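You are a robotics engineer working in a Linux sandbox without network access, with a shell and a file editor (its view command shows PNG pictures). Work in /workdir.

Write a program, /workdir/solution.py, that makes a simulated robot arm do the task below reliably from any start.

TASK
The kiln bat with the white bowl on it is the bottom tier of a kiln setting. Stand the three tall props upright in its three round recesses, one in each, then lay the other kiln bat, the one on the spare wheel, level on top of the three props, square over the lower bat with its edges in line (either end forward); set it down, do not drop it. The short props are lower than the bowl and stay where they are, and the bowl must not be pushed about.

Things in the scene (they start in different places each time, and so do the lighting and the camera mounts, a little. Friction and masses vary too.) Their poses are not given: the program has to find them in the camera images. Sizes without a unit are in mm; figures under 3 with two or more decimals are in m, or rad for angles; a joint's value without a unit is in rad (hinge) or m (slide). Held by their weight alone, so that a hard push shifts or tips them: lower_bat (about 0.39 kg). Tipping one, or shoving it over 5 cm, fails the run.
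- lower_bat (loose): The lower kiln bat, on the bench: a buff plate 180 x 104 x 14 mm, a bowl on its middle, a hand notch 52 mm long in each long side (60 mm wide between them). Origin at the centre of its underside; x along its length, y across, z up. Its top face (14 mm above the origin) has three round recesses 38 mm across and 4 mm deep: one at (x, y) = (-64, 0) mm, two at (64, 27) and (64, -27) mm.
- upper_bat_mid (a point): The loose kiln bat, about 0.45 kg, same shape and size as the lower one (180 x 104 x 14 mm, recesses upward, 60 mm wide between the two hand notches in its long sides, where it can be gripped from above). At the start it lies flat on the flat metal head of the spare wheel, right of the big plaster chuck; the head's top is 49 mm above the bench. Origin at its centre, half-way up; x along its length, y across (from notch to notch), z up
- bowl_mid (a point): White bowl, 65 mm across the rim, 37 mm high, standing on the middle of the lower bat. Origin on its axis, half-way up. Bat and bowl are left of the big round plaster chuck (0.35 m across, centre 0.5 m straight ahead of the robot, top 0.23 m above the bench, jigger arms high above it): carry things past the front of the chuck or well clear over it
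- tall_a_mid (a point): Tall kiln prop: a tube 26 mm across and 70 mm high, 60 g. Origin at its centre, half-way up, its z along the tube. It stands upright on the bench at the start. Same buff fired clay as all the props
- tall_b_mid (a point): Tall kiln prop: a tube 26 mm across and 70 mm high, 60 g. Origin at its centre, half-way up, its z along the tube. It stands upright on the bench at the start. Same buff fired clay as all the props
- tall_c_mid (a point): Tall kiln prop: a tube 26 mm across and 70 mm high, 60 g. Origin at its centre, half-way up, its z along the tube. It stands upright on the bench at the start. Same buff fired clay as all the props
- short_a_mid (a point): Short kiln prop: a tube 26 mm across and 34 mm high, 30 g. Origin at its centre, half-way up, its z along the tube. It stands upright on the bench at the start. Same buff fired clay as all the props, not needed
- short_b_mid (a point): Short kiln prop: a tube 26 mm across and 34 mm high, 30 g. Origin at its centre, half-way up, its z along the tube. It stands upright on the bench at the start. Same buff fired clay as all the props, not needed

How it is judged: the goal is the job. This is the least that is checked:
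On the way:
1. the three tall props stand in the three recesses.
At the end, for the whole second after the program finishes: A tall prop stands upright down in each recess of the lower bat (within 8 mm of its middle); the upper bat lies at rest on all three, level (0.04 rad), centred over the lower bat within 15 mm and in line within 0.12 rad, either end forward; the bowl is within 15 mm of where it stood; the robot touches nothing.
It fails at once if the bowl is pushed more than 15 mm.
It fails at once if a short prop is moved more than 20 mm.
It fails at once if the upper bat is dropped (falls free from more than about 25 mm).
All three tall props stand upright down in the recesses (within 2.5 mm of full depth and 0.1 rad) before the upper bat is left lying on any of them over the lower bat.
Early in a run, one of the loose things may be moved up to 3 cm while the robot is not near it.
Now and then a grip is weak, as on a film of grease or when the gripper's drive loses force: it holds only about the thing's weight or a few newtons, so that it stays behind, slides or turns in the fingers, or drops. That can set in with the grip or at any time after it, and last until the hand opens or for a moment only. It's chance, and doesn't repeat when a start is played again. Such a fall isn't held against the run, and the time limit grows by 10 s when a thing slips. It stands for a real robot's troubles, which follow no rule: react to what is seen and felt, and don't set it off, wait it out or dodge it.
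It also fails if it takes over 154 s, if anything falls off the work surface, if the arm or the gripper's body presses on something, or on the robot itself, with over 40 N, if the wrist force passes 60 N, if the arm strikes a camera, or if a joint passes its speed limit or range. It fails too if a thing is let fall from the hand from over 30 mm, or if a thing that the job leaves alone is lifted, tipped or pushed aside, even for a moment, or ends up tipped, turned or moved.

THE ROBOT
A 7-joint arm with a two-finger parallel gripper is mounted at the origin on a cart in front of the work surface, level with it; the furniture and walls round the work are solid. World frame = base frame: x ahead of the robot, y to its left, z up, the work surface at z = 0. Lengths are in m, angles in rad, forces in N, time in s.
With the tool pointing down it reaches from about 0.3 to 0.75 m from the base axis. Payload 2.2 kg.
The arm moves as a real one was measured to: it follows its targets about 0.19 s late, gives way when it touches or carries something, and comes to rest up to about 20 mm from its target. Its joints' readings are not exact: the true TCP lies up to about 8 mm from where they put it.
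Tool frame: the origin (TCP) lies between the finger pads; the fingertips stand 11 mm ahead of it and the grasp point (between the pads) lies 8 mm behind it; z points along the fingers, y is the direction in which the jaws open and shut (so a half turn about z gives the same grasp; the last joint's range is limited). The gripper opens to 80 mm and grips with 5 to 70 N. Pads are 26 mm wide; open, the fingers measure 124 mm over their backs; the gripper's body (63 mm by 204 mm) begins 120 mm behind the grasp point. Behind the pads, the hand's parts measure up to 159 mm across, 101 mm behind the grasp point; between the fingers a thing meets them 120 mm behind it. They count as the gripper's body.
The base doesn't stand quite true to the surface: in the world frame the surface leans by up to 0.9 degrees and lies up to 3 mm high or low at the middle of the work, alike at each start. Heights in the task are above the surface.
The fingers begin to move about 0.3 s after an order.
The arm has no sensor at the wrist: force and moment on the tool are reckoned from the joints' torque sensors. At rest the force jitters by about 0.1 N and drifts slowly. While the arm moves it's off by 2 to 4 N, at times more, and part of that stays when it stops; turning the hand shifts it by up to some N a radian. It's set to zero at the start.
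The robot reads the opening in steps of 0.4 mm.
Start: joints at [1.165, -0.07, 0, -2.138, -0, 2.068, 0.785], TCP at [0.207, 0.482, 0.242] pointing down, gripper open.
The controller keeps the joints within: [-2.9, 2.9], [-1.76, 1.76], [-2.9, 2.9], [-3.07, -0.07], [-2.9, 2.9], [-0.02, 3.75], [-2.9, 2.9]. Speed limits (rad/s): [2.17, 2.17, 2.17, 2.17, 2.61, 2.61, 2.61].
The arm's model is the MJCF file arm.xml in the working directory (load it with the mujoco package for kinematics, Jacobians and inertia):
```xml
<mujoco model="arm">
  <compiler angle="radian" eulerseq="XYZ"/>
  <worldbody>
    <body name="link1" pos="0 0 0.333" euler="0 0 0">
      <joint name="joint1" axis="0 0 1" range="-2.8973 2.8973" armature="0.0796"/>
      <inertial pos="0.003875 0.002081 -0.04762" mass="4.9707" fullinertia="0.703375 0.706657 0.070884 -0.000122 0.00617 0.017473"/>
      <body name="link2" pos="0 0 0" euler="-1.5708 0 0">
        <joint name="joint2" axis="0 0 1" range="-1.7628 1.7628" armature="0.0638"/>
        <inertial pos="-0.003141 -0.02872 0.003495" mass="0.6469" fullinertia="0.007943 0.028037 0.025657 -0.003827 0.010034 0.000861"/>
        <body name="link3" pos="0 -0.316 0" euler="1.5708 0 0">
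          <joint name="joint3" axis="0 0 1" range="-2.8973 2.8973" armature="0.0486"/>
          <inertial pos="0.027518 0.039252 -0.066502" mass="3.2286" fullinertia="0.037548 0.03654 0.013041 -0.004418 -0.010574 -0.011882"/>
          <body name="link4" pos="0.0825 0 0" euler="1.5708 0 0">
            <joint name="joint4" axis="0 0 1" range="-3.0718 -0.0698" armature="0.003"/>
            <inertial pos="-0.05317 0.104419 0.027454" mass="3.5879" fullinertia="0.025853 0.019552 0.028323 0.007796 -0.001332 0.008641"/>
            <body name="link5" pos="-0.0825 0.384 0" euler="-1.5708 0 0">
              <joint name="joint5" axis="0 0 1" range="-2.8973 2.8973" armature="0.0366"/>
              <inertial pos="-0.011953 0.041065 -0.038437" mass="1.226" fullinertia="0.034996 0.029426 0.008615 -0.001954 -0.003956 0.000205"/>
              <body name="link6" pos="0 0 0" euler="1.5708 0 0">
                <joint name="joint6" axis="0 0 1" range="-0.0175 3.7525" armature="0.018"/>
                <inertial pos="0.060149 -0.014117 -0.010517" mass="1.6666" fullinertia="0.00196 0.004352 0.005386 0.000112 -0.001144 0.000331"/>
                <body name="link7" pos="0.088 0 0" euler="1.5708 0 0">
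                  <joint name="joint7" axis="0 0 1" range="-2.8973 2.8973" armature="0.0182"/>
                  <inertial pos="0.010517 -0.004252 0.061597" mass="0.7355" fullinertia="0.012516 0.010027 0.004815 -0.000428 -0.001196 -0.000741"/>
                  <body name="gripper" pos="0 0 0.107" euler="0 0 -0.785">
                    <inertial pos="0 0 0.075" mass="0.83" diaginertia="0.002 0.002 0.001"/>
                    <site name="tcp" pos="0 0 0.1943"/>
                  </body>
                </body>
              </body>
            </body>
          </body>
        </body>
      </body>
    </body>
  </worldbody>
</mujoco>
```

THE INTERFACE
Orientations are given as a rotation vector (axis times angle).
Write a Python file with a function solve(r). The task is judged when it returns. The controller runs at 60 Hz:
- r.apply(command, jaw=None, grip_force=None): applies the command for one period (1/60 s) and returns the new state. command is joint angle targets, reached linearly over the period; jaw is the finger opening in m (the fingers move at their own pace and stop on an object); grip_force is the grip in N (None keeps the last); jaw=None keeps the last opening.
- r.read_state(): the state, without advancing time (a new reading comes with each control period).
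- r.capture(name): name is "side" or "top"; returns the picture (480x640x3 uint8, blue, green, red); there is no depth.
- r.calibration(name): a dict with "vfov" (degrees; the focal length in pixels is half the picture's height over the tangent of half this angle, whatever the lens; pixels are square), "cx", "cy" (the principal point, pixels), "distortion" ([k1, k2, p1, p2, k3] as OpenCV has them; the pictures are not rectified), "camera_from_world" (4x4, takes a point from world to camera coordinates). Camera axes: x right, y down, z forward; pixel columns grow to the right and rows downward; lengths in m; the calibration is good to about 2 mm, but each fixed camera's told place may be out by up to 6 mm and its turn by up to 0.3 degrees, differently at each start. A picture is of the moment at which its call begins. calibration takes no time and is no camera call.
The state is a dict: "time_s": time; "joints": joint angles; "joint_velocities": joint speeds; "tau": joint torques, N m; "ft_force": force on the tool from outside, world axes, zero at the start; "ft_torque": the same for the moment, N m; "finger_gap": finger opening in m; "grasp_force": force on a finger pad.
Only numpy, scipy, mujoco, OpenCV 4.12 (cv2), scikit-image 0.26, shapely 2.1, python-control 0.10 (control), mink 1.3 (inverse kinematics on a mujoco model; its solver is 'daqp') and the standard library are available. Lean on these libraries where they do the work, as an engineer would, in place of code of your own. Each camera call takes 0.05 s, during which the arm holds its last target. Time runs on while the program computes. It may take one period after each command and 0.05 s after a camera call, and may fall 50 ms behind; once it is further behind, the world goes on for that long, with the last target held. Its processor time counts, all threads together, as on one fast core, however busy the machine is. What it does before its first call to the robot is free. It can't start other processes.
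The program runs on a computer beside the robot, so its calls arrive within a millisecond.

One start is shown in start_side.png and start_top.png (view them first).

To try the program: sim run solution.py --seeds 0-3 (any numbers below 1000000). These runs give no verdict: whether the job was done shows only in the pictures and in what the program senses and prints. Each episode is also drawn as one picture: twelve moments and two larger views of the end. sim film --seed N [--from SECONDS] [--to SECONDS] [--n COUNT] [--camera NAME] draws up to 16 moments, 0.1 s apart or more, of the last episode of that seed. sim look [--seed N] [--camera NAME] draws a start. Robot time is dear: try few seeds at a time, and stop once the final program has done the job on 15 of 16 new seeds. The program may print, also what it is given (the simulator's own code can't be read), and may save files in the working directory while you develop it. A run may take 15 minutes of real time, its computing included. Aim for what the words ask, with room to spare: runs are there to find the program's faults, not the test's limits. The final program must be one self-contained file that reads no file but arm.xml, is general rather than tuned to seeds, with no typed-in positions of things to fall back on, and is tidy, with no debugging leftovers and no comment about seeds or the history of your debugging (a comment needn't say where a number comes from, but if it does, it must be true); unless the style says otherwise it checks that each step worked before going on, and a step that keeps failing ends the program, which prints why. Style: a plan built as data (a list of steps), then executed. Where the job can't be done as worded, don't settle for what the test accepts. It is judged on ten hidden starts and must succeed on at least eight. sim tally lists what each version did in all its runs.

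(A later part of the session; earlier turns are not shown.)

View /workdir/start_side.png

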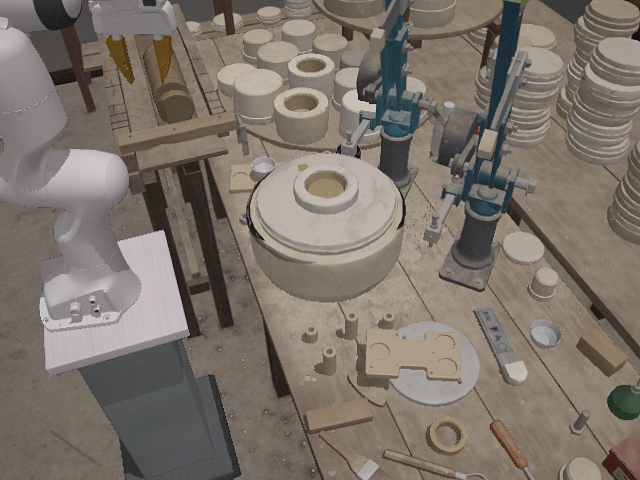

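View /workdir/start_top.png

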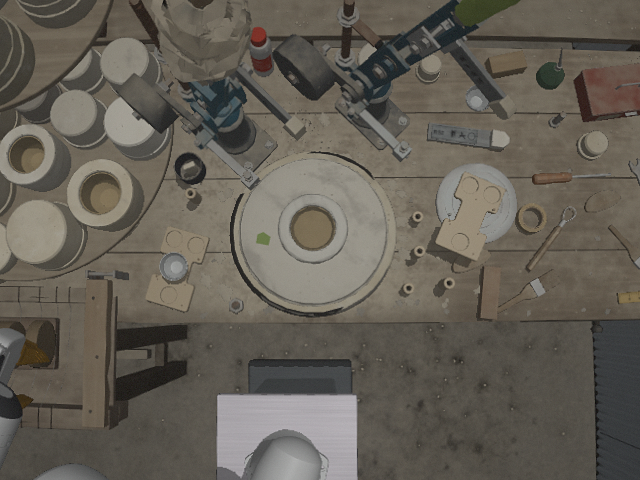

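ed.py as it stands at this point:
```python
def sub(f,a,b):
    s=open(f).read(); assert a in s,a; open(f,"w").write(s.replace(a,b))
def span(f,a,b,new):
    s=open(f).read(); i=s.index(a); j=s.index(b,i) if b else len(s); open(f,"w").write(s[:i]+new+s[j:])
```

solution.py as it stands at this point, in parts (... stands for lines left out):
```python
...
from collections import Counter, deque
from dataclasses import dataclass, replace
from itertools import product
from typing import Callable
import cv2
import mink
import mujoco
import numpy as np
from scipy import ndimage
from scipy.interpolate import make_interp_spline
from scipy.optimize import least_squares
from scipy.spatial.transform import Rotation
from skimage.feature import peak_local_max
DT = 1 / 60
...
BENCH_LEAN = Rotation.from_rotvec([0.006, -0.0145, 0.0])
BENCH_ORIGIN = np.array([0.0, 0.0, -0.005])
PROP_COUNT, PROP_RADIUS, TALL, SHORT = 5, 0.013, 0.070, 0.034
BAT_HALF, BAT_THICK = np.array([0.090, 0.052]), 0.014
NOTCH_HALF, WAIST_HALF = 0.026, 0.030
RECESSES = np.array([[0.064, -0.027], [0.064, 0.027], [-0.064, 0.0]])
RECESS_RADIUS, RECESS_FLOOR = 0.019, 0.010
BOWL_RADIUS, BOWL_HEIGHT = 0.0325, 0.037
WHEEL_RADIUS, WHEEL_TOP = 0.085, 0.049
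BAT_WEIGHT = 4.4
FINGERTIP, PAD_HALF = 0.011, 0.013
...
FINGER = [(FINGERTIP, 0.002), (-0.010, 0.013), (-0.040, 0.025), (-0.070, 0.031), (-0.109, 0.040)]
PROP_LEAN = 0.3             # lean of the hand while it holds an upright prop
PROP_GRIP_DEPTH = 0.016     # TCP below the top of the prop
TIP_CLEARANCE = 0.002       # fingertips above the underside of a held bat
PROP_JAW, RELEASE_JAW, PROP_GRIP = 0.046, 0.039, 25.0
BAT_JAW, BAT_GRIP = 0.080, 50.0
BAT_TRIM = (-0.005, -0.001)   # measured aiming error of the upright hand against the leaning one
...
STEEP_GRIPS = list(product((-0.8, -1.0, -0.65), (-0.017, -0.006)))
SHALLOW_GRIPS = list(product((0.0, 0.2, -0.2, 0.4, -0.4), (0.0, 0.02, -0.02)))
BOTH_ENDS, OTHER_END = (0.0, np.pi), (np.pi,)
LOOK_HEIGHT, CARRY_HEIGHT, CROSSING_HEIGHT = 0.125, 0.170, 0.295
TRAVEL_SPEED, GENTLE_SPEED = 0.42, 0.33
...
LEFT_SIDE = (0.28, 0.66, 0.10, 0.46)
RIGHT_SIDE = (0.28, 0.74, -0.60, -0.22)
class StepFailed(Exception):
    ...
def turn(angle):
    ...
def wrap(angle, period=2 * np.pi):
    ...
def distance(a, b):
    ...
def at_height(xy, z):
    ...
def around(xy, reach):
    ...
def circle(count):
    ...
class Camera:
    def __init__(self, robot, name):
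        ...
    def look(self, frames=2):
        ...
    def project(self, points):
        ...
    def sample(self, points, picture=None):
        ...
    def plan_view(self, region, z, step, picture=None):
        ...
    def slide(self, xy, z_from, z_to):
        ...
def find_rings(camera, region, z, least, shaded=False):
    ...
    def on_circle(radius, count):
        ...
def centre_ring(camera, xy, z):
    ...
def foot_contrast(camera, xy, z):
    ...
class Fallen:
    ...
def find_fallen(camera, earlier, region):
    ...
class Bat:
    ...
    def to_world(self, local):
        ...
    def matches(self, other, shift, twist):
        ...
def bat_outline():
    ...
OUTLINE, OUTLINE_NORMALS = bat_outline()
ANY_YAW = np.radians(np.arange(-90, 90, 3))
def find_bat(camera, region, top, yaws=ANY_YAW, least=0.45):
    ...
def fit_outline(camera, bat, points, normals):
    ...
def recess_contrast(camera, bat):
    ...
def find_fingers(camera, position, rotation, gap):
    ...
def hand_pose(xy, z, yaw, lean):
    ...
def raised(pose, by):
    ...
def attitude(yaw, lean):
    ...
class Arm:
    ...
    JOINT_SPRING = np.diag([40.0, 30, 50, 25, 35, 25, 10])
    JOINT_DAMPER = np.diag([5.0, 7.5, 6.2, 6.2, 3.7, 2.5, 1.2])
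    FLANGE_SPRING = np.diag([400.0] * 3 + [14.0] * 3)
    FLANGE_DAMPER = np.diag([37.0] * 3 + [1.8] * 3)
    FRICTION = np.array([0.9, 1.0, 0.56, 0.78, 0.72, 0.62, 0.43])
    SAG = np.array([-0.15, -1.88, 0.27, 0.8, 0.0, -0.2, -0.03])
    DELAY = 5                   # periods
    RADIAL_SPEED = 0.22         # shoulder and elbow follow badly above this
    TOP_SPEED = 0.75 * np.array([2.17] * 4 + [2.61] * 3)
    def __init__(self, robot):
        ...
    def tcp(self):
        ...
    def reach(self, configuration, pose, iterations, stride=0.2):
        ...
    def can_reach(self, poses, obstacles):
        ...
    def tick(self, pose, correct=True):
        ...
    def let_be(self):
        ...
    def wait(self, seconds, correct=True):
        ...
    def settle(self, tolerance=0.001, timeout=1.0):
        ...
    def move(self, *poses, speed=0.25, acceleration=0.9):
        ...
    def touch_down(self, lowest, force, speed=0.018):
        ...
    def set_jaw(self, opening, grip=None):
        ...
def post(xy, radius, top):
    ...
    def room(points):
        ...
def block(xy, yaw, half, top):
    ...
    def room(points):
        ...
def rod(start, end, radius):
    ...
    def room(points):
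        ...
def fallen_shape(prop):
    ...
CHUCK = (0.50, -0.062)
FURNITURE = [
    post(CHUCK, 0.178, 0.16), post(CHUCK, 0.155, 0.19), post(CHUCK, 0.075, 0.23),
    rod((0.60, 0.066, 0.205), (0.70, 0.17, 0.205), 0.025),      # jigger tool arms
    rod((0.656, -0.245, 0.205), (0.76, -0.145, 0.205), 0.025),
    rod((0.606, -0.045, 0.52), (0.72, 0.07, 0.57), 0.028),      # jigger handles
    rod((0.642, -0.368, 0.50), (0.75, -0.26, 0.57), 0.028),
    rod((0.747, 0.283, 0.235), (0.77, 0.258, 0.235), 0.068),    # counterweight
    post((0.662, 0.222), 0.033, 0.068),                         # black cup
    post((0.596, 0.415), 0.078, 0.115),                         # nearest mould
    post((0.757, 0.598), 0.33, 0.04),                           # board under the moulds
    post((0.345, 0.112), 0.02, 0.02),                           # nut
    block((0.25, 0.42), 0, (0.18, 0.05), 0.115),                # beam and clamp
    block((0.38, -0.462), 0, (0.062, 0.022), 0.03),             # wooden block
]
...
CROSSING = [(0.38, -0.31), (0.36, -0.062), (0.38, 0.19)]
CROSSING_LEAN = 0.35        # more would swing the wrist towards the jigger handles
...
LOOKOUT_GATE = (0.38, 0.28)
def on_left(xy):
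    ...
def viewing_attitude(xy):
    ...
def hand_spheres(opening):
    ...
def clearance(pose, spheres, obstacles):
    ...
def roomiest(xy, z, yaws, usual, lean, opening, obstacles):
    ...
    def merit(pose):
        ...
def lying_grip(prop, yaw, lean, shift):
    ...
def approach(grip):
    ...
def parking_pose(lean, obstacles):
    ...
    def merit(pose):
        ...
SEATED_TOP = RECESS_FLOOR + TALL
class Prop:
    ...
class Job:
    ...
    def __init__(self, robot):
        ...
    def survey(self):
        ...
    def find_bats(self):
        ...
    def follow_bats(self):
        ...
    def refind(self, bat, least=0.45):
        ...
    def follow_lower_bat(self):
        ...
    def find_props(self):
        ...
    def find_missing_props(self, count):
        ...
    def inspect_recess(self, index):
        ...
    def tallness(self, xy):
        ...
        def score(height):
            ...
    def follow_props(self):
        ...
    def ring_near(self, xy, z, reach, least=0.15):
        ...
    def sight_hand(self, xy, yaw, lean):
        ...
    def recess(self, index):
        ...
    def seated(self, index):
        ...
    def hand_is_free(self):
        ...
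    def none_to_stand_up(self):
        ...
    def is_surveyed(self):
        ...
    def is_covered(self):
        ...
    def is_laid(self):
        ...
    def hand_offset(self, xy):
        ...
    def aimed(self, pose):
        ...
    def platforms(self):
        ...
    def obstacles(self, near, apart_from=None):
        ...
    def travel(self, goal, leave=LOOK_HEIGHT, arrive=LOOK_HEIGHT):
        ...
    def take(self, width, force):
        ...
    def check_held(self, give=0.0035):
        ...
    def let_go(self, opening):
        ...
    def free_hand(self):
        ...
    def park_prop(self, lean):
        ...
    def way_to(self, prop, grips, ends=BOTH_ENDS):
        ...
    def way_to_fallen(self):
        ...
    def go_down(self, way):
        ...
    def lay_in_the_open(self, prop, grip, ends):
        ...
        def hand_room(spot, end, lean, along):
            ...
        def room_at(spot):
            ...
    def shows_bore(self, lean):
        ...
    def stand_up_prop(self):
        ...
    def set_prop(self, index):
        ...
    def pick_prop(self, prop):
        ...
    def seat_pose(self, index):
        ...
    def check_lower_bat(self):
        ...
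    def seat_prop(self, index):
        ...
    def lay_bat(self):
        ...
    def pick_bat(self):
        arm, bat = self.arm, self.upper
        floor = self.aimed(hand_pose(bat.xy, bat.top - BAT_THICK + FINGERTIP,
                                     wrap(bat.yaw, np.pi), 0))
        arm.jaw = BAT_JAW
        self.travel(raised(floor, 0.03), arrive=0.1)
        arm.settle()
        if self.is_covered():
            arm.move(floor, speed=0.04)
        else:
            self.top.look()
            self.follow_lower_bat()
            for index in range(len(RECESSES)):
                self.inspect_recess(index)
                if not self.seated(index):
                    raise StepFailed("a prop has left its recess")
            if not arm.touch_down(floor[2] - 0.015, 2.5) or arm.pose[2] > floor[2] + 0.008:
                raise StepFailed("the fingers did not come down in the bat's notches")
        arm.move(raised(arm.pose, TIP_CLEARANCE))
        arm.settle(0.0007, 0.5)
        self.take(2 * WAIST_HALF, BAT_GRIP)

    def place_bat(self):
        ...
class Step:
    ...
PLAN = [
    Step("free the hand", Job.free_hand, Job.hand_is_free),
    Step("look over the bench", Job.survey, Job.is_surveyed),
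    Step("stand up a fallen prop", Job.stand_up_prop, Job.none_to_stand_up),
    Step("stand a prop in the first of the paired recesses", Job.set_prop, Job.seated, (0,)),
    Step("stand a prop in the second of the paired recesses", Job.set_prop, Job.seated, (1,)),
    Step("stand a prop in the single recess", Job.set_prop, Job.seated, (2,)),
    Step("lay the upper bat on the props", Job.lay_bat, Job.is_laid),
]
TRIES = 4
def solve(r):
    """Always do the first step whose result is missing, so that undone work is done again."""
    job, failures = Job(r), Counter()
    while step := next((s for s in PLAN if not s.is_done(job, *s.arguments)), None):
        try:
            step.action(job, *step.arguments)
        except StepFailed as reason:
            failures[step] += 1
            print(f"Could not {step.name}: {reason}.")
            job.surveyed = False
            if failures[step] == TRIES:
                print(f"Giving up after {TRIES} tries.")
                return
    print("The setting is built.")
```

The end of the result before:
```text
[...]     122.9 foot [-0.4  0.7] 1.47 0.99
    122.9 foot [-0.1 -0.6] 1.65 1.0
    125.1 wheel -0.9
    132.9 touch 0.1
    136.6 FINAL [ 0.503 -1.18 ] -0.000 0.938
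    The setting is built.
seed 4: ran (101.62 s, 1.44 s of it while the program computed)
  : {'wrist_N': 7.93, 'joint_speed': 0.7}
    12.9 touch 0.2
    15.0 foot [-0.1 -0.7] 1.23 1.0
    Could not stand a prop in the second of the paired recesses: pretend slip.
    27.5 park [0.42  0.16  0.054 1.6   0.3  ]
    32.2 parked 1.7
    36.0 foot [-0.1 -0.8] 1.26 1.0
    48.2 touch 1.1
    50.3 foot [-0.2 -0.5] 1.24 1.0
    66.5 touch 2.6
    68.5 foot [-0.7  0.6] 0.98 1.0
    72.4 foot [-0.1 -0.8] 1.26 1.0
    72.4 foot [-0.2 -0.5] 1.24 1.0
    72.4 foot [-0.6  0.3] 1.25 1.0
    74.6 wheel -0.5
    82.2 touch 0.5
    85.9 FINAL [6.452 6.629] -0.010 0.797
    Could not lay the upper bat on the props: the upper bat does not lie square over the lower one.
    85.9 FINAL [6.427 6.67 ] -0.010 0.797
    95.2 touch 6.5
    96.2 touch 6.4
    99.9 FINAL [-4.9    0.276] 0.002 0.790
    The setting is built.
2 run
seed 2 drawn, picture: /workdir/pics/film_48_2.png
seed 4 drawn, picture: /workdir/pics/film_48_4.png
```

```bash
cd /workdir; python - <<'E'
from ed import *
J="p4_job.py"
sub(J,'''        floor = self.aimed(hand_pose(bat.xy, bat.top - BAT_THICK + FINGERTIP,
                                     wrap(bat.yaw, np.pi), 0))''','''        xy = bat.xy + BAT_TRIM if self.is_covered() else bat.xy
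        floor = self.aimed(hand_pose(xy, bat.top - BAT_THICK + FINGERTIP, wrap(bat.yaw, np.pi), 0))''')
sub(J,'    print("The setting is built.")\n','''    worst = max(distance(job.seated(i).xy, job.recess(i)) for i in range(len(RECESSES)))
    print(f"The setting is built: props within {worst * 1000:.1f} mm of the recesses' middles, "
          f"upper bat {distance(job.upper.xy, job.lower.xy) * 1000:.1f} mm and "
          f"{abs(wrap(job.upper.yaw - job.lower.yaw, np.pi)):.3f} rad from square.")
''')
E
cat p[0-4]_*.py | grep -v 'dbg(' > solution.py; python -m pyflakes solution.py 2>&1 | head; awk 'length>102{print FILENAME": "FNR": "length}' solution.py; wc -l solution.py; sed -n 1,70p solution.py; sed -n '/- the job/,$p' solution.py
```

```text
1150 solution.py
"""Build a kiln setting: three tall props into the lower bat's recesses, the upper bat on top.

Things are located in the top camera's picture.  The hand leans away from that camera, so the
fingers and a held prop are seen in the same picture as their goal and the errors of camera
and arm cancel.  Heights are found by touch.  Lengths in m, angles in rad.
"""
from collections import Counter, deque
from dataclasses import dataclass, replace
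from itertools import product
from typing import Callable

import cv2
import mink
import mujoco
import numpy as np
from scipy import ndimage
from scipy.interpolate import make_interp_spline
from scipy.optimize import least_squares
from scipy.spatial.transform import Rotation
from skimage.feature import peak_local_max

DT = 1 / 60

# All places are reckoned in the bench's frame.  Its fixed lean and height against the robot's
# base were measured by touch.
BENCH_LEAN = Rotation.from_rotvec([0.006, -0.0145, 0.0])
BENCH_ORIGIN = np.array([0.0, 0.0, -0.005])

PROP_COUNT, PROP_RADIUS, TALL, SHORT = 5, 0.013, 0.070, 0.034
BAT_HALF, BAT_THICK = np.array([0.090, 0.052]), 0.014
NOTCH_HALF, WAIST_HALF = 0.026, 0.030
RECESSES = np.array([[0.064, -0.027], [0.064, 0.027], [-0.064, 0.0]])
RECESS_RADIUS, RECESS_FLOOR = 0.019, 0.010
BOWL_RADIUS, BOWL_HEIGHT = 0.0325, 0.037
WHEEL_RADIUS, WHEEL_TOP = 0.085, 0.049

BAT_WEIGHT = 4.4

FINGERTIP, PAD_HALF = 0.011, 0.013
# A finger's sections from the tip backwards: (z in the tool frame, thickness).
FINGER = [(FINGERTIP, 0.002), (-0.010, 0.013), (-0.040, 0.025), (-0.070, 0.031), (-0.109, 0.040)]

PROP_LEAN = 0.3             # lean of the hand while it holds an upright prop
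PROP_GRIP_DEPTH = 0.016     # TCP below the top of the prop
TIP_CLEARANCE = 0.002       # fingertips above the underside of a held bat
PROP_JAW, RELEASE_JAW, PROP_GRIP = 0.046, 0.039, 25.0
BAT_JAW, BAT_GRIP = 0.080, 50.0
BAT_TRIM = (-0.005, -0.001)   # measured aiming error of the upright hand against the leaning one
# Grips on a fallen prop, as (lean, shift from its middle).  From a steep one, a quarter turn about
# the jaws' axis stands it up; a shallow one needs less room but only serves to move it.
STEEP_GRIPS = list(product((-0.8, -1.0, -0.65), (-0.017, -0.006)))
SHALLOW_GRIPS = list(product((0.0, 0.2, -0.2, 0.4, -0.4), (0.0, 0.02, -0.02)))
BOTH_ENDS, OTHER_END = (0.0, np.pi), (np.pi,)

LOOK_HEIGHT, CARRY_HEIGHT, CROSSING_HEIGHT = 0.125, 0.170, 0.295
TRAVEL_SPEED, GENTLE_SPEED = 0.42, 0.33

# Parts of the bench that are searched: (x from, x to, y from, y to).
LEFT_SIDE = (0.28, 0.66, 0.10, 0.46)
RIGHT_SIDE = (0.28, 0.74, -0.60, -0.22)


class StepFailed(Exception):
    """A step did not have its effect; it may be tried again."""


def turn(angle):
    c, s = np.cos(angle), np.sin(angle)
    return np.array([[c, -s], [s, c]])

# ---------------------------------------------------------------- the job

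SEATED_TOP = RECESS_FLOOR + TALL


@dataclass(eq=False)
class Prop:
    xy: np.ndarray
    top: float
    plumb: bool = True


class Job:
    """What is known of the scene, as the top camera sees it, and the actions that change it."""

    def __init__(self, robot):
        self.arm = Arm(robot)
        self.top, self.side = Camera(robot, "top"), Camera(robot, "side")
        self.lookout = self.arm.pose.copy()
        self.lower = self.upper = self.wheel = self.side_offset = self.first_picture = None
        self.props, self.fallen = [], []
        self.hand_offsets = {}
        self.surveyed = False
        self.grip_pose = self.grip_gap = None

    # -- looking

    def survey(self):
        """Find everything anew, with the arm out of the way."""
        if distance(self.arm.pose, self.lookout) > 0.01:
            self.travel(self.lookout, CARRY_HEIGHT)
        self.top.look()
        self.side.look()
        if self.wheel is None:
            self.find_bats()
        else:
            self.follow_bats()
        if not self.is_covered():
            self.find_props()
        self.surveyed = True

    def find_bats(self):
        self.lower = find_bat(self.top, LEFT_SIDE, BAT_THICK)
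        self.upper = find_bat(self.top, RIGHT_SIDE, WHEEL_TOP + BAT_THICK)
        if self.lower is None or self.upper is None:
            raise StepFailed("a bat is not to be seen")
        again = find_bat(self.side, around(self.upper.xy, 0.14), self.upper.top, [self.upper.yaw])
        if again is None:
            raise StepFailed("the side camera does not show the upper bat")
        self.wheel, self.side_offset = self.upper.xy, again.xy - self.upper.xy
        self.first_picture = self.top.picture

    def follow_bats(self):
        """The upper bat may be on the wheel, on the bench beside it, or on the props."""
        loose = find_bat(self.top, RIGHT_SIDE, WHEEL_TOP + BAT_THICK)
        if loose and distance(loose.xy, self.wheel) > 0.09:
            loose = find_bat(self.top, RIGHT_SIDE, BAT_THICK)
        if loose:
            self.follow_lower_bat()
        else:
            loose = self.refind(replace(self.lower, top=SEATED_TOP + BAT_THICK))
        if loose is None:
            raise StepFailed("the upper bat is not lying flat anywhere within reach")
        self.upper = loose

    def refind(self, bat, least=0.45):
        """A bat in the latest top picture, near where it is expected; None if not seen."""
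        return find_bat(self.top, around(bat.xy, 0.15), bat.top,
                        bat.yaw + np.radians(np.arange(-18, 19, 3)), least)

    def follow_lower_bat(self):
        """Props and their shadows blur the outline, so only a real shift replaces the pose."""
        seen = self.refind(self.lower)
        if seen and not seen.matches(self.lower, 0.0015, 0.015):
            self.lower = replace(seen, yaw=self.lower.yaw + wrap(seen.yaw - self.lower.yaw, np.pi))

    def find_props(self):
        """Two props are short: those known to be, or at first the two that look least tall."""
        shorts, loose = [prop.xy for prop in self.props if prop.top == SHORT], []
        for region in (LEFT_SIDE, RIGHT_SIDE):
            for xy, _ in find_rings(self.top, region, TALL, 0.48):
                on_bat = self.top.slide(xy, TALL, SEATED_TOP)
                if min(distance(on_bat, self.recess(i)) for i in range(len(RECESSES))) > 0.025:
                    loose.append(xy)
        if shorts:
            loose.sort(key=lambda xy: min(distance(xy, short) for short in shorts))
        elif len(loose) == PROP_COUNT:
            loose.sort(key=self.tallness)
        else:
            raise StepFailed(f"{len(loose)} props are seen, not {PROP_COUNT}")
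        self.props = ([Prop(self.top.slide(xy, TALL, SHORT), SHORT) for xy in loose[:2]]
                      + [Prop(xy, TALL) for xy in loose[2:]])
        for index in range(len(RECESSES)):
            self.inspect_recess(index)
        self.find_missing_props(PROP_COUNT - len(self.props))

    def find_missing_props(self, count):
        found = [fallen for region in (LEFT_SIDE, RIGHT_SIDE) if count > 0
                 for fallen in find_fallen(self.top, self.first_picture, region)]
        self.fallen = sorted(found, key=lambda fallen: -fallen.score)[:count]
        for fallen in self.fallen:
            middle = at_height([fallen.xy], 0.0)
            fallen.floor = max([0.0] + [top for room, top in self.platforms() if room(middle)[0] < 0])
            fallen.xy = self.top.slide(fallen.xy, PROP_RADIUS, PROP_RADIUS + fallen.floor)

    def inspect_recess(self, index):
        """Note from the latest top picture whether a prop stands in or on a recess."""
        place = self.recess(index)
        self.props = [prop for prop in self.props if distance(prop.xy, place) > 0.025]
        for xy, score in find_rings(self.top, around(place, 0.017), SEATED_TOP, 0.2, shaded=True)[:1]:
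            has_foot = foot_contrast(self.top, xy, BAT_THICK) > 0.45
            if has_foot or score > 0.48:
                # A shadow can hide the foot, but a prop leaning on the rim is also off centre.
                self.props.append(Prop(xy, SEATED_TOP, has_foot or distance(xy, place) < 0.003))

    def tallness(self, xy):
        """Positive if the side camera sees a tall prop here, negative if short, nought if hidden."""
        def score(height):
            place = self.top.slide(xy, TALL, height) + self.side_offset
            rings = find_rings(self.side, around(place, 0.008), height, 0.02)
            return rings[0][1] if rings else 0.0
        return score(TALL) - score(SHORT)

    def follow_props(self):
        """Bring up to date the places of the props that show in the latest top picture."""
        for prop in self.props:
            for xy, _ in find_rings(self.top, around(prop.xy, 0.036), prop.top, 0.48):
                if min(self.props, key=lambda other: distance(other.xy, xy)) is prop:
                    prop.xy = xy
                    break

    def ring_near(self, xy, z, reach, least=0.15):
        rings = find_rings(self.top, around(xy, reach), z, least, shaded=True)
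        return rings[0][0] if rings else None

    def sight_hand(self, xy, yaw, lean):
        """Hold the fingers in view beside a place and measure the hand's offset there."""
        self.arm.jaw = PROP_JAW
        self.travel(hand_pose(xy + turn(yaw) @ [0.075 * lean, 0], LOOK_HEIGHT, yaw, lean))
        self.arm.settle(0.003)
        self.top.look()
        offset = find_fingers(self.top, *self.arm.tcp(), self.arm.state["finger_gap"])
        if offset is not None:
            self.hand_offsets[tuple(xy)] = offset
        elif not self.hand_offsets:
            raise StepFailed("the fingers are not to be seen")

    # -- what is known

    def recess(self, index):
        return self.lower.to_world(RECESSES[index])

    def seated(self, index):
        """The tall prop that stands down in a recess, or None."""
        play = RECESS_RADIUS - PROP_RADIUS
        return next((prop for prop in self.props
                     if prop.plumb and distance(prop.xy, self.recess(index)) < play), None)

    def hand_is_free(self):
        return self.arm.jaw > 0

    def none_to_stand_up(self):
        return self.way_to_fallen() is None

    def is_surveyed(self):
        return self.surveyed

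    def is_covered(self):
        return self.upper.top > SEATED_TOP

    def is_laid(self):
        return self.is_covered() and self.upper.matches(self.lower, 0.009, 0.06)

    def hand_offset(self, xy):
        """Seen less reckoned place of the hand, as measured nearest to xy."""
        return self.hand_offsets[min(self.hand_offsets, key=lambda place: distance(xy, place))]

    def aimed(self, pose):
        """The pose to order so that the top camera sees the hand at `pose`."""
        return pose - [*self.hand_offset(pose), 0, 0, 0]

    def platforms(self):
        """The flat things on the bench, as (distance function, height)."""
        bats = [(block(b.xy, b.yaw, BAT_HALF, b.top), b.top) for b in (self.lower, self.upper)]
        return [*bats, (post(self.wheel, WHEEL_RADIUS, WHEEL_TOP), WHEEL_TOP)]

    def obstacles(self, near, apart_from=None):
        """Distance functions of everything in the hand's way, where the arm will meet it."""
        offset = at_height(self.hand_offset(near), 0.0)
        seen = [room for room, _ in self.platforms()]
        seen += [post(self.lower.xy, BOWL_RADIUS, BAT_THICK + BOWL_HEIGHT + 0.005)]
        seen += [post(p.xy, PROP_RADIUS, p.top + 0.005) for p in self.props if p is not apart_from]
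        seen += [fallen_shape(f) for f in self.fallen if f is not apart_from]
        return [*FURNITURE, lambda points: np.min([room(points + offset) for room in seen], axis=0)]

    # -- moving and holding

    def travel(self, goal, leave=LOOK_HEIGHT, arrive=LOOK_HEIGHT):
        """Rise to the height `leave`, cross the chuck if need be, and come down from `arrive`."""
        start = self.arm.pose
        way = [raised(start, max(leave - start[2], 0)), raised(goal, max(arrive - goal[2], 0))]
        if on_left(start) != on_left(goal):
            gates = CROSSING if on_left(goal) else CROSSING[::-1]
            turns = (start[3:] + share * (goal - start)[3:] for share in (0.15, 0.5, 0.85))
            way[1:1] = [hand_pose(xy, CROSSING_HEIGHT, yaw, min(lean, CROSSING_LEAN))
                        for xy, (yaw, lean) in zip(gates, turns)]
        elif min(distance(pose, self.lookout) for pose in way) < 0.01:
            way.insert(1, hand_pose(LOOKOUT_GATE, self.lookout[2], *(start + goal)[3:] / 2))
        turns_against_base = (goal[3] - start[3]) * np.sign(goal[1] - start[1]) < -0.5
        gentle = self.arm.load or turns_against_base
        self.arm.move(*way, goal, speed=GENTLE_SPEED if gentle else TRAVEL_SPEED)

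    def take(self, width, force):
        """Grip and lift a little, and make sure that the thing has come along in a sound grip."""
        arm = self.arm
        self.grip_pose, self.grip_gap = arm.pose, arm.set_jaw(0.0, force)
        if not width - 0.011 < self.grip_gap < width + 0.003:
            raise StepFailed(f"the fingers closed to {self.grip_gap * 1000:.0f} mm "
                             f"on a thing {width * 1000:.0f} mm wide")
        arm.load = BAT_WEIGHT if width > PROP_JAW else 0.0
        arm.move(raised(arm.pose, 0.015), speed=0.06)
        self.check_held()
        if arm.state["grasp_force"] < force / 2:
            raise StepFailed("the grip has lost its force")

    def check_held(self, give=0.0035):
        """The fingers close further as a thing slides to their tips, and fully once it is gone."""
        if self.arm.state["finger_gap"] < self.grip_gap - give:
            raise StepFailed("it slipped in the fingers")

    def let_go(self, opening):
        self.arm.load = 0.0
        self.arm.set_jaw(opening)
        self.arm.move(raised(self.arm.pose, 0.045), speed=0.1)

    def free_hand(self):
        """Set down whatever is held: where it came from, or an upright prop on a free patch."""
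        arm, place = self.arm, self.grip_pose
        gap = arm.state["finger_gap"]
        if gap < 0.006:
            arm.load = 0.0
            arm.move(raised(arm.pose, max(LOOK_HEIGHT - arm.pose[2], 0)), speed=0.1)
            arm.jaw = PROP_JAW
            return
        if distance(arm.pose, place) > 0.005 or arm.pose[2] > place[2] + 0.03:
            if gap > PROP_JAW:
                self.travel(raised(place, 0.03), 0.15, 0.105)
            elif np.isclose(place[4], PROP_LEAN):
                self.park_prop(PROP_LEAN)
                return
            else:
                self.go_down(approach(place))
        if arm.pose[2] > place[2]:
            arm.touch_down(place[2] - 0.002, 2.5)
        self.let_go(PROP_JAW if gap < PROP_JAW else BAT_JAW)

    # -- props

    def park_prop(self, lean):
        """Stand the held prop on the flat bench, where it settles plumb for a fresh grip."""
        place = parking_pose(lean, self.obstacles(self.lower.xy))
        self.surveyed = False
        self.travel(raised(place, 0.045), CARRY_HEIGHT + 0.015, CARRY_HEIGHT + 0.015)
        self.arm.touch_down(place[2] - 0.022, 2.5)
        self.arm.set_jaw(2 * PROP_RADIUS + 0.003)
        self.let_go(PROP_JAW)

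    def way_to(self, prop, grips, ends=BOTH_ENDS):
        """The poses that lead to the roomiest grip on a fallen prop, or None if there is no room."""
        spheres, obstacles, options = hand_spheres(RELEASE_JAW), self.obstacles(prop.xy, prop), []
        easiest = np.arctan2(prop.xy[1], prop.xy[0]) + np.pi / 4
        for end, (lean, shift) in product(ends, grips):
            yaw = easiest + wrap(prop.yaw + end - easiest)
            way = approach(self.aimed(lying_grip(prop, yaw, lean, shift)))
            options.append((min(clearance(pose, spheres, obstacles) for pose in way), way))
        options.sort(key=lambda option: -min(option[0], 0.006))
        return next((way for room, way in options
                     if room > 0 and self.arm.can_reach(way, obstacles)), None)

    def way_to_fallen(self):
        for prop in self.fallen:
            if way := self.way_to(prop, STEEP_GRIPS) or self.way_to(prop, SHALLOW_GRIPS):
                return prop, way
        return None

    def go_down(self, way):
        self.travel(way[0], way[0][2])
        self.arm.move(*way[1:-2])
        self.arm.move(way[-2], speed=0.06)
        self.arm.touch_down(way[-1][2] - 0.006, 2.5)

    def lay_in_the_open(self, prop, grip, ends):
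        """Lay the held prop on the right with room for a steep grip; returns it and the way there."""
        shift = (grip[:2] + self.hand_offset(prop.xy) - prop.xy) @ turn(grip[3])[:, 0]
        spheres, obstacles = hand_spheres(RELEASE_JAW), self.obstacles(self.wheel)

        def hand_room(spot, end, lean, along):
            pose = self.aimed(lying_grip(spot, spot.yaw + end, lean, along))
            return clearance(pose, spheres, obstacles)

        def room_at(spot):
            axis = at_height(spot.xy + np.outer([-0.03, 0, 0.03], turn(spot.yaw)[:, 0]), 0.01)
            return min(min(room(axis).min() for room in obstacles) - PROP_RADIUS,
                       hand_room(spot, 0, grip[4], shift), hand_room(spot, ends[0], *STEEP_GRIPS[0]))
        spots = [Fallen(np.array([x, y]), yaw) for x, y, yaw in product(
            np.arange(0.36, 0.45, 0.02), np.arange(-0.40, -0.26, 0.015), np.arange(-0.6, 1.0, 0.3))]
        for spot in sorted(spots, key=room_at, reverse=True)[:8]:
            way = self.way_to(spot, STEEP_GRIPS, ends)
            down = approach(self.aimed(lying_grip(spot, spot.yaw, grip[4], shift)))
            if room_at(spot) > 0 and way and self.arm.can_reach(down, obstacles):
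                self.go_down(down)
                self.arm.set_jaw(RELEASE_JAW)
                self.arm.move(*down[-3::-1])
                return spot, way
        raise StepFailed("there is no open place to turn it in")

    def shows_bore(self, lean):
        """Turn the held prop upright and see whether its open end is the upper one."""
        arm = self.arm
        arm.move(hand_pose(arm.pose, CARRY_HEIGHT, viewing_attitude(arm.pose)[0], 0),
                 hand_pose(arm.pose, CARRY_HEIGHT, viewing_attitude(arm.pose)[0], lean), speed=0.4)
        arm.wait(0.2)
        self.check_held()
        self.top.look()
        return self.ring_near(arm.pose[:2] + self.hand_offset(arm.pose), CARRY_HEIGHT + 0.022,
                              0.016, 0.2) is not None

    def stand_up_prop(self):
        arm = self.arm
        prop, way = self.way_to_fallen()
        if not any(on_left(place) == on_left(prop.xy) for place in self.hand_offsets):
            self.sight_hand(prop.xy, *viewing_attitude(prop.xy))
            prop, way = self.way_to_fallen() or (prop, way)
        self.fallen.remove(prop)
        arm.jaw = RELEASE_JAW
        for _ in range(3):
            self.go_down(way)
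            arm.move(raised(arm.pose, TIP_CLEARANCE))
            self.take(2 * PROP_RADIUS, PROP_GRIP)
            arm.move(*way[-3::-1])
            upright = way[-1][4] + np.pi / 2
            steep = upright < 1.0
            if steep and self.shows_bore(upright):
                break
            prop, way = self.lay_in_the_open(prop, way[-1], OTHER_END if steep else BOTH_ENDS)
        else:
            raise StepFailed("its open end is not to be found")
        self.park_prop(upright)
        still_down = len(self.fallen)
        self.survey()
        if len(self.fallen) > still_down:
            raise StepFailed("it fell over again")

    def set_prop(self, index):
        place, seated = self.recess(index), [self.seated(i) for i in range(len(RECESSES))]
        spare = [prop for prop in self.props if prop.top >= TALL and prop not in seated]
        if not spare:
            raise StepFailed("a tall prop is lost, or lies where the hand cannot grip it")
        if any(fallen_shape(f)(at_height([place], 0.0))[0] < PROP_RADIUS for f in self.fallen):
            raise StepFailed("a prop that the hand cannot grip lies across the recess")
        prop = min(spare, key=lambda p: distance(p.xy, place))
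        self.pick_prop(prop)
        if prop.plumb:
            self.seat_prop(index)
        else:
            self.park_prop(PROP_LEAN)

    def pick_prop(self, prop):
        arm = self.arm
        self.sight_hand(prop.xy, *viewing_attitude(prop.xy))
        self.follow_props()
        if not on_left(prop.xy):
            self.follow_lower_bat()
        xy = self.ring_near(prop.xy, prop.top, 0.034, 0.3)
        if xy is None:
            raise StepFailed("the prop is not where it was")
        yaws = np.arange(1.0, 3.5, 0.1) if on_left(xy) else np.arange(-2.5, 0.1, 0.1)
        grip = roomiest(xy - self.hand_offset(xy), prop.top - PROP_GRIP_DEPTH, yaws, arm.pose[3],
                        PROP_LEAN, PROP_JAW, self.obstacles(xy, prop))
        arm.move(raised(grip, 0.05))
        arm.move(grip, speed=0.07)
        arm.settle()
        self.props.remove(prop)
        self.take(2 * PROP_RADIUS, PROP_GRIP)

    def seat_pose(self, index):
        place = self.recess(index)
        return roomiest(place - self.hand_offset(place), SEATED_TOP - PROP_GRIP_DEPTH,
                        np.arange(1.0, 1.85, 0.1), 1.4, PROP_LEAN, RELEASE_JAW,
                        self.obstacles(place))

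    def check_lower_bat(self):
        """If what shows of the lower bat is not where it was, move aside and find it again."""
        self.top.look()
        glimpse = self.refind(self.lower, least=0.3)
        if glimpse and glimpse.matches(self.lower, 0.0015, 0.015):
            return
        self.arm.move(hand_pose(self.lower.xy + [0.04, 0.08], 0.21, 1.3, self.arm.pose[4]))
        self.arm.wait(0.1)
        self.top.look()
        self.follow_lower_bat()

    def seat_prop(self, index):
        arm = self.arm
        self.travel(raised(self.seat_pose(index), 0.075), CARRY_HEIGHT, CARRY_HEIGHT)
        arm.wait(0.1)
        self.check_held()
        self.check_lower_bat()
        seat, place = self.seat_pose(index), self.recess(index)
        if distance(arm.pose, seat) > 0.01:
            self.travel(raised(seat, 0.075), CARRY_HEIGHT, CARRY_HEIGHT)
        arm.move(raised(seat, 0.036), speed=0.1)
        arm.settle(0.002)
        self.check_held()
        self.top.look()
        ring = self.ring_near(place, arm.tcp()[0][2] + PROP_GRIP_DEPTH, 0.018)
        if ring is None:
            raise StepFailed("the prop is not to be seen in the fingers")
        for _ in range(3):
            arm.move(hand_pose(arm.tcp()[0][:2] + place - ring, *arm.pose[2:]), speed=0.06)
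            arm.settle(timeout=0.5)
            # In a weak grip the prop slides up unfelt, so the pictures decide whether it is in.
            arm.touch_down(seat[2] - 0.009, 2.5)
            self.check_held()
            self.top.look()
            ring = self.ring_near(place, SEATED_TOP, 0.018)
            if ring is None or arm.pose[2] > seat[2] + 0.024:
                raise StepFailed("the prop did not come down upright on the bat")
            if distance(ring, place) < 0.003:
                break
            arm.move(raised(arm.pose, 0.018), speed=0.06)
        else:
            raise StepFailed("the prop does not go into the recess")
        self.let_go(RELEASE_JAW)
        self.sight_hand(place, *seat[3:])
        self.inspect_recess(index)
        if not self.seated(index):
            raise StepFailed("the prop did not stay in the recess")
        self.follow_props()
        self.upper = self.refind(self.upper) or self.upper

    # -- upper bat

    def lay_bat(self):
        self.pick_bat()
        self.place_bat()
        self.survey()
        if not self.is_laid():
            raise StepFailed("the upper bat does not lie square over the lower one")

    def pick_bat(self):
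        arm, bat = self.arm, self.upper
        xy = bat.xy + BAT_TRIM if self.is_covered() else bat.xy
        floor = self.aimed(hand_pose(xy, bat.top - BAT_THICK + FINGERTIP, wrap(bat.yaw, np.pi), 0))
        arm.jaw = BAT_JAW
        self.travel(raised(floor, 0.03), arrive=0.1)
        arm.settle()
        if self.is_covered():
            arm.move(floor, speed=0.04)
        else:
            self.top.look()
            self.follow_lower_bat()
            for index in range(len(RECESSES)):
                self.inspect_recess(index)
                if not self.seated(index):
                    raise StepFailed("a prop has left its recess")
            if not arm.touch_down(floor[2] - 0.015, 2.5) or arm.pose[2] > floor[2] + 0.008:
                raise StepFailed("the fingers did not come down in the bat's notches")
        arm.move(raised(arm.pose, TIP_CLEARANCE))
        arm.settle(0.0007, 0.5)
        self.take(2 * WAIST_HALF, BAT_GRIP)

    def place_bat(self):
        arm, lower, hover = self.arm, self.lower, 0.026
        rest = self.aimed(hand_pose(lower.xy + BAT_TRIM, SEATED_TOP + FINGERTIP + TIP_CLEARANCE,
                                    wrap(lower.yaw, np.pi), 0))
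        self.travel(raised(rest, hover), 0.105, 0.15)
        arm.settle(timeout=0.5)
        self.check_held(give=0.02)
        if not arm.touch_down(rest[2] - 0.012, BAT_WEIGHT):
            raise StepFailed("the bat did not come down on the props")
        if arm.pose[2] > rest[2] + 0.005:
            # It has turned or slid in the fingers: ease the grip so that it pivots onto all three.
            arm.set_jaw(0.0, 10.0)
            arm.touch_down(rest[2], BAT_WEIGHT)
        self.let_go(BAT_JAW)


# ---------------------------------------------------------------- the plan

@dataclass(frozen=True)
class Step:
    name: str
    action: Callable
    is_done: Callable
    arguments: tuple = ()


PLAN = [
    Step("free the hand", Job.free_hand, Job.hand_is_free),
    Step("look over the bench", Job.survey, Job.is_surveyed),
    Step("stand up a fallen prop", Job.stand_up_prop, Job.none_to_stand_up),
    Step("stand a prop in the first of the paired recesses", Job.set_prop, Job.seated, (0,)),
    Step("stand a prop in the second of the paired recesses", Job.set_prop, Job.seated, (1,)),
    Step("stand a prop in the single recess", Job.set_prop, Job.seated, (2,)),
    Step("lay the upper bat on the props", Job.lay_bat, Job.is_laid),
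]
TRIES = 4


def solve(r):
    """Always do the first step whose result is missing, so that undone work is done again."""
    job, failures = Job(r), Counter()
    while step := next((s for s in PLAN if not s.is_done(job, *s.arguments)), None):
        try:
            step.action(job, *step.arguments)
        except StepFailed as reason:
            failures[step] += 1
            print(f"Could not {step.name}: {reason}.")
            job.surveyed = False
            if failures[step] == TRIES:
                print(f"Giving up after {TRIES} tries.")
                return
    worst = max(distance(job.seated(i).xy, job.recess(i)) for i in range(len(RECESSES)))
    print(f"The setting is built: props within {worst * 1000:.1f} mm of the recesses' middles, "
          f"upper bat {distance(job.upper.xy, job.lower.xy) * 1000:.1f} mm and "
          f"{abs(wrap(job.upper.yaw - job.lower.yaw, np.pi)):.3f} rad from square.")
```

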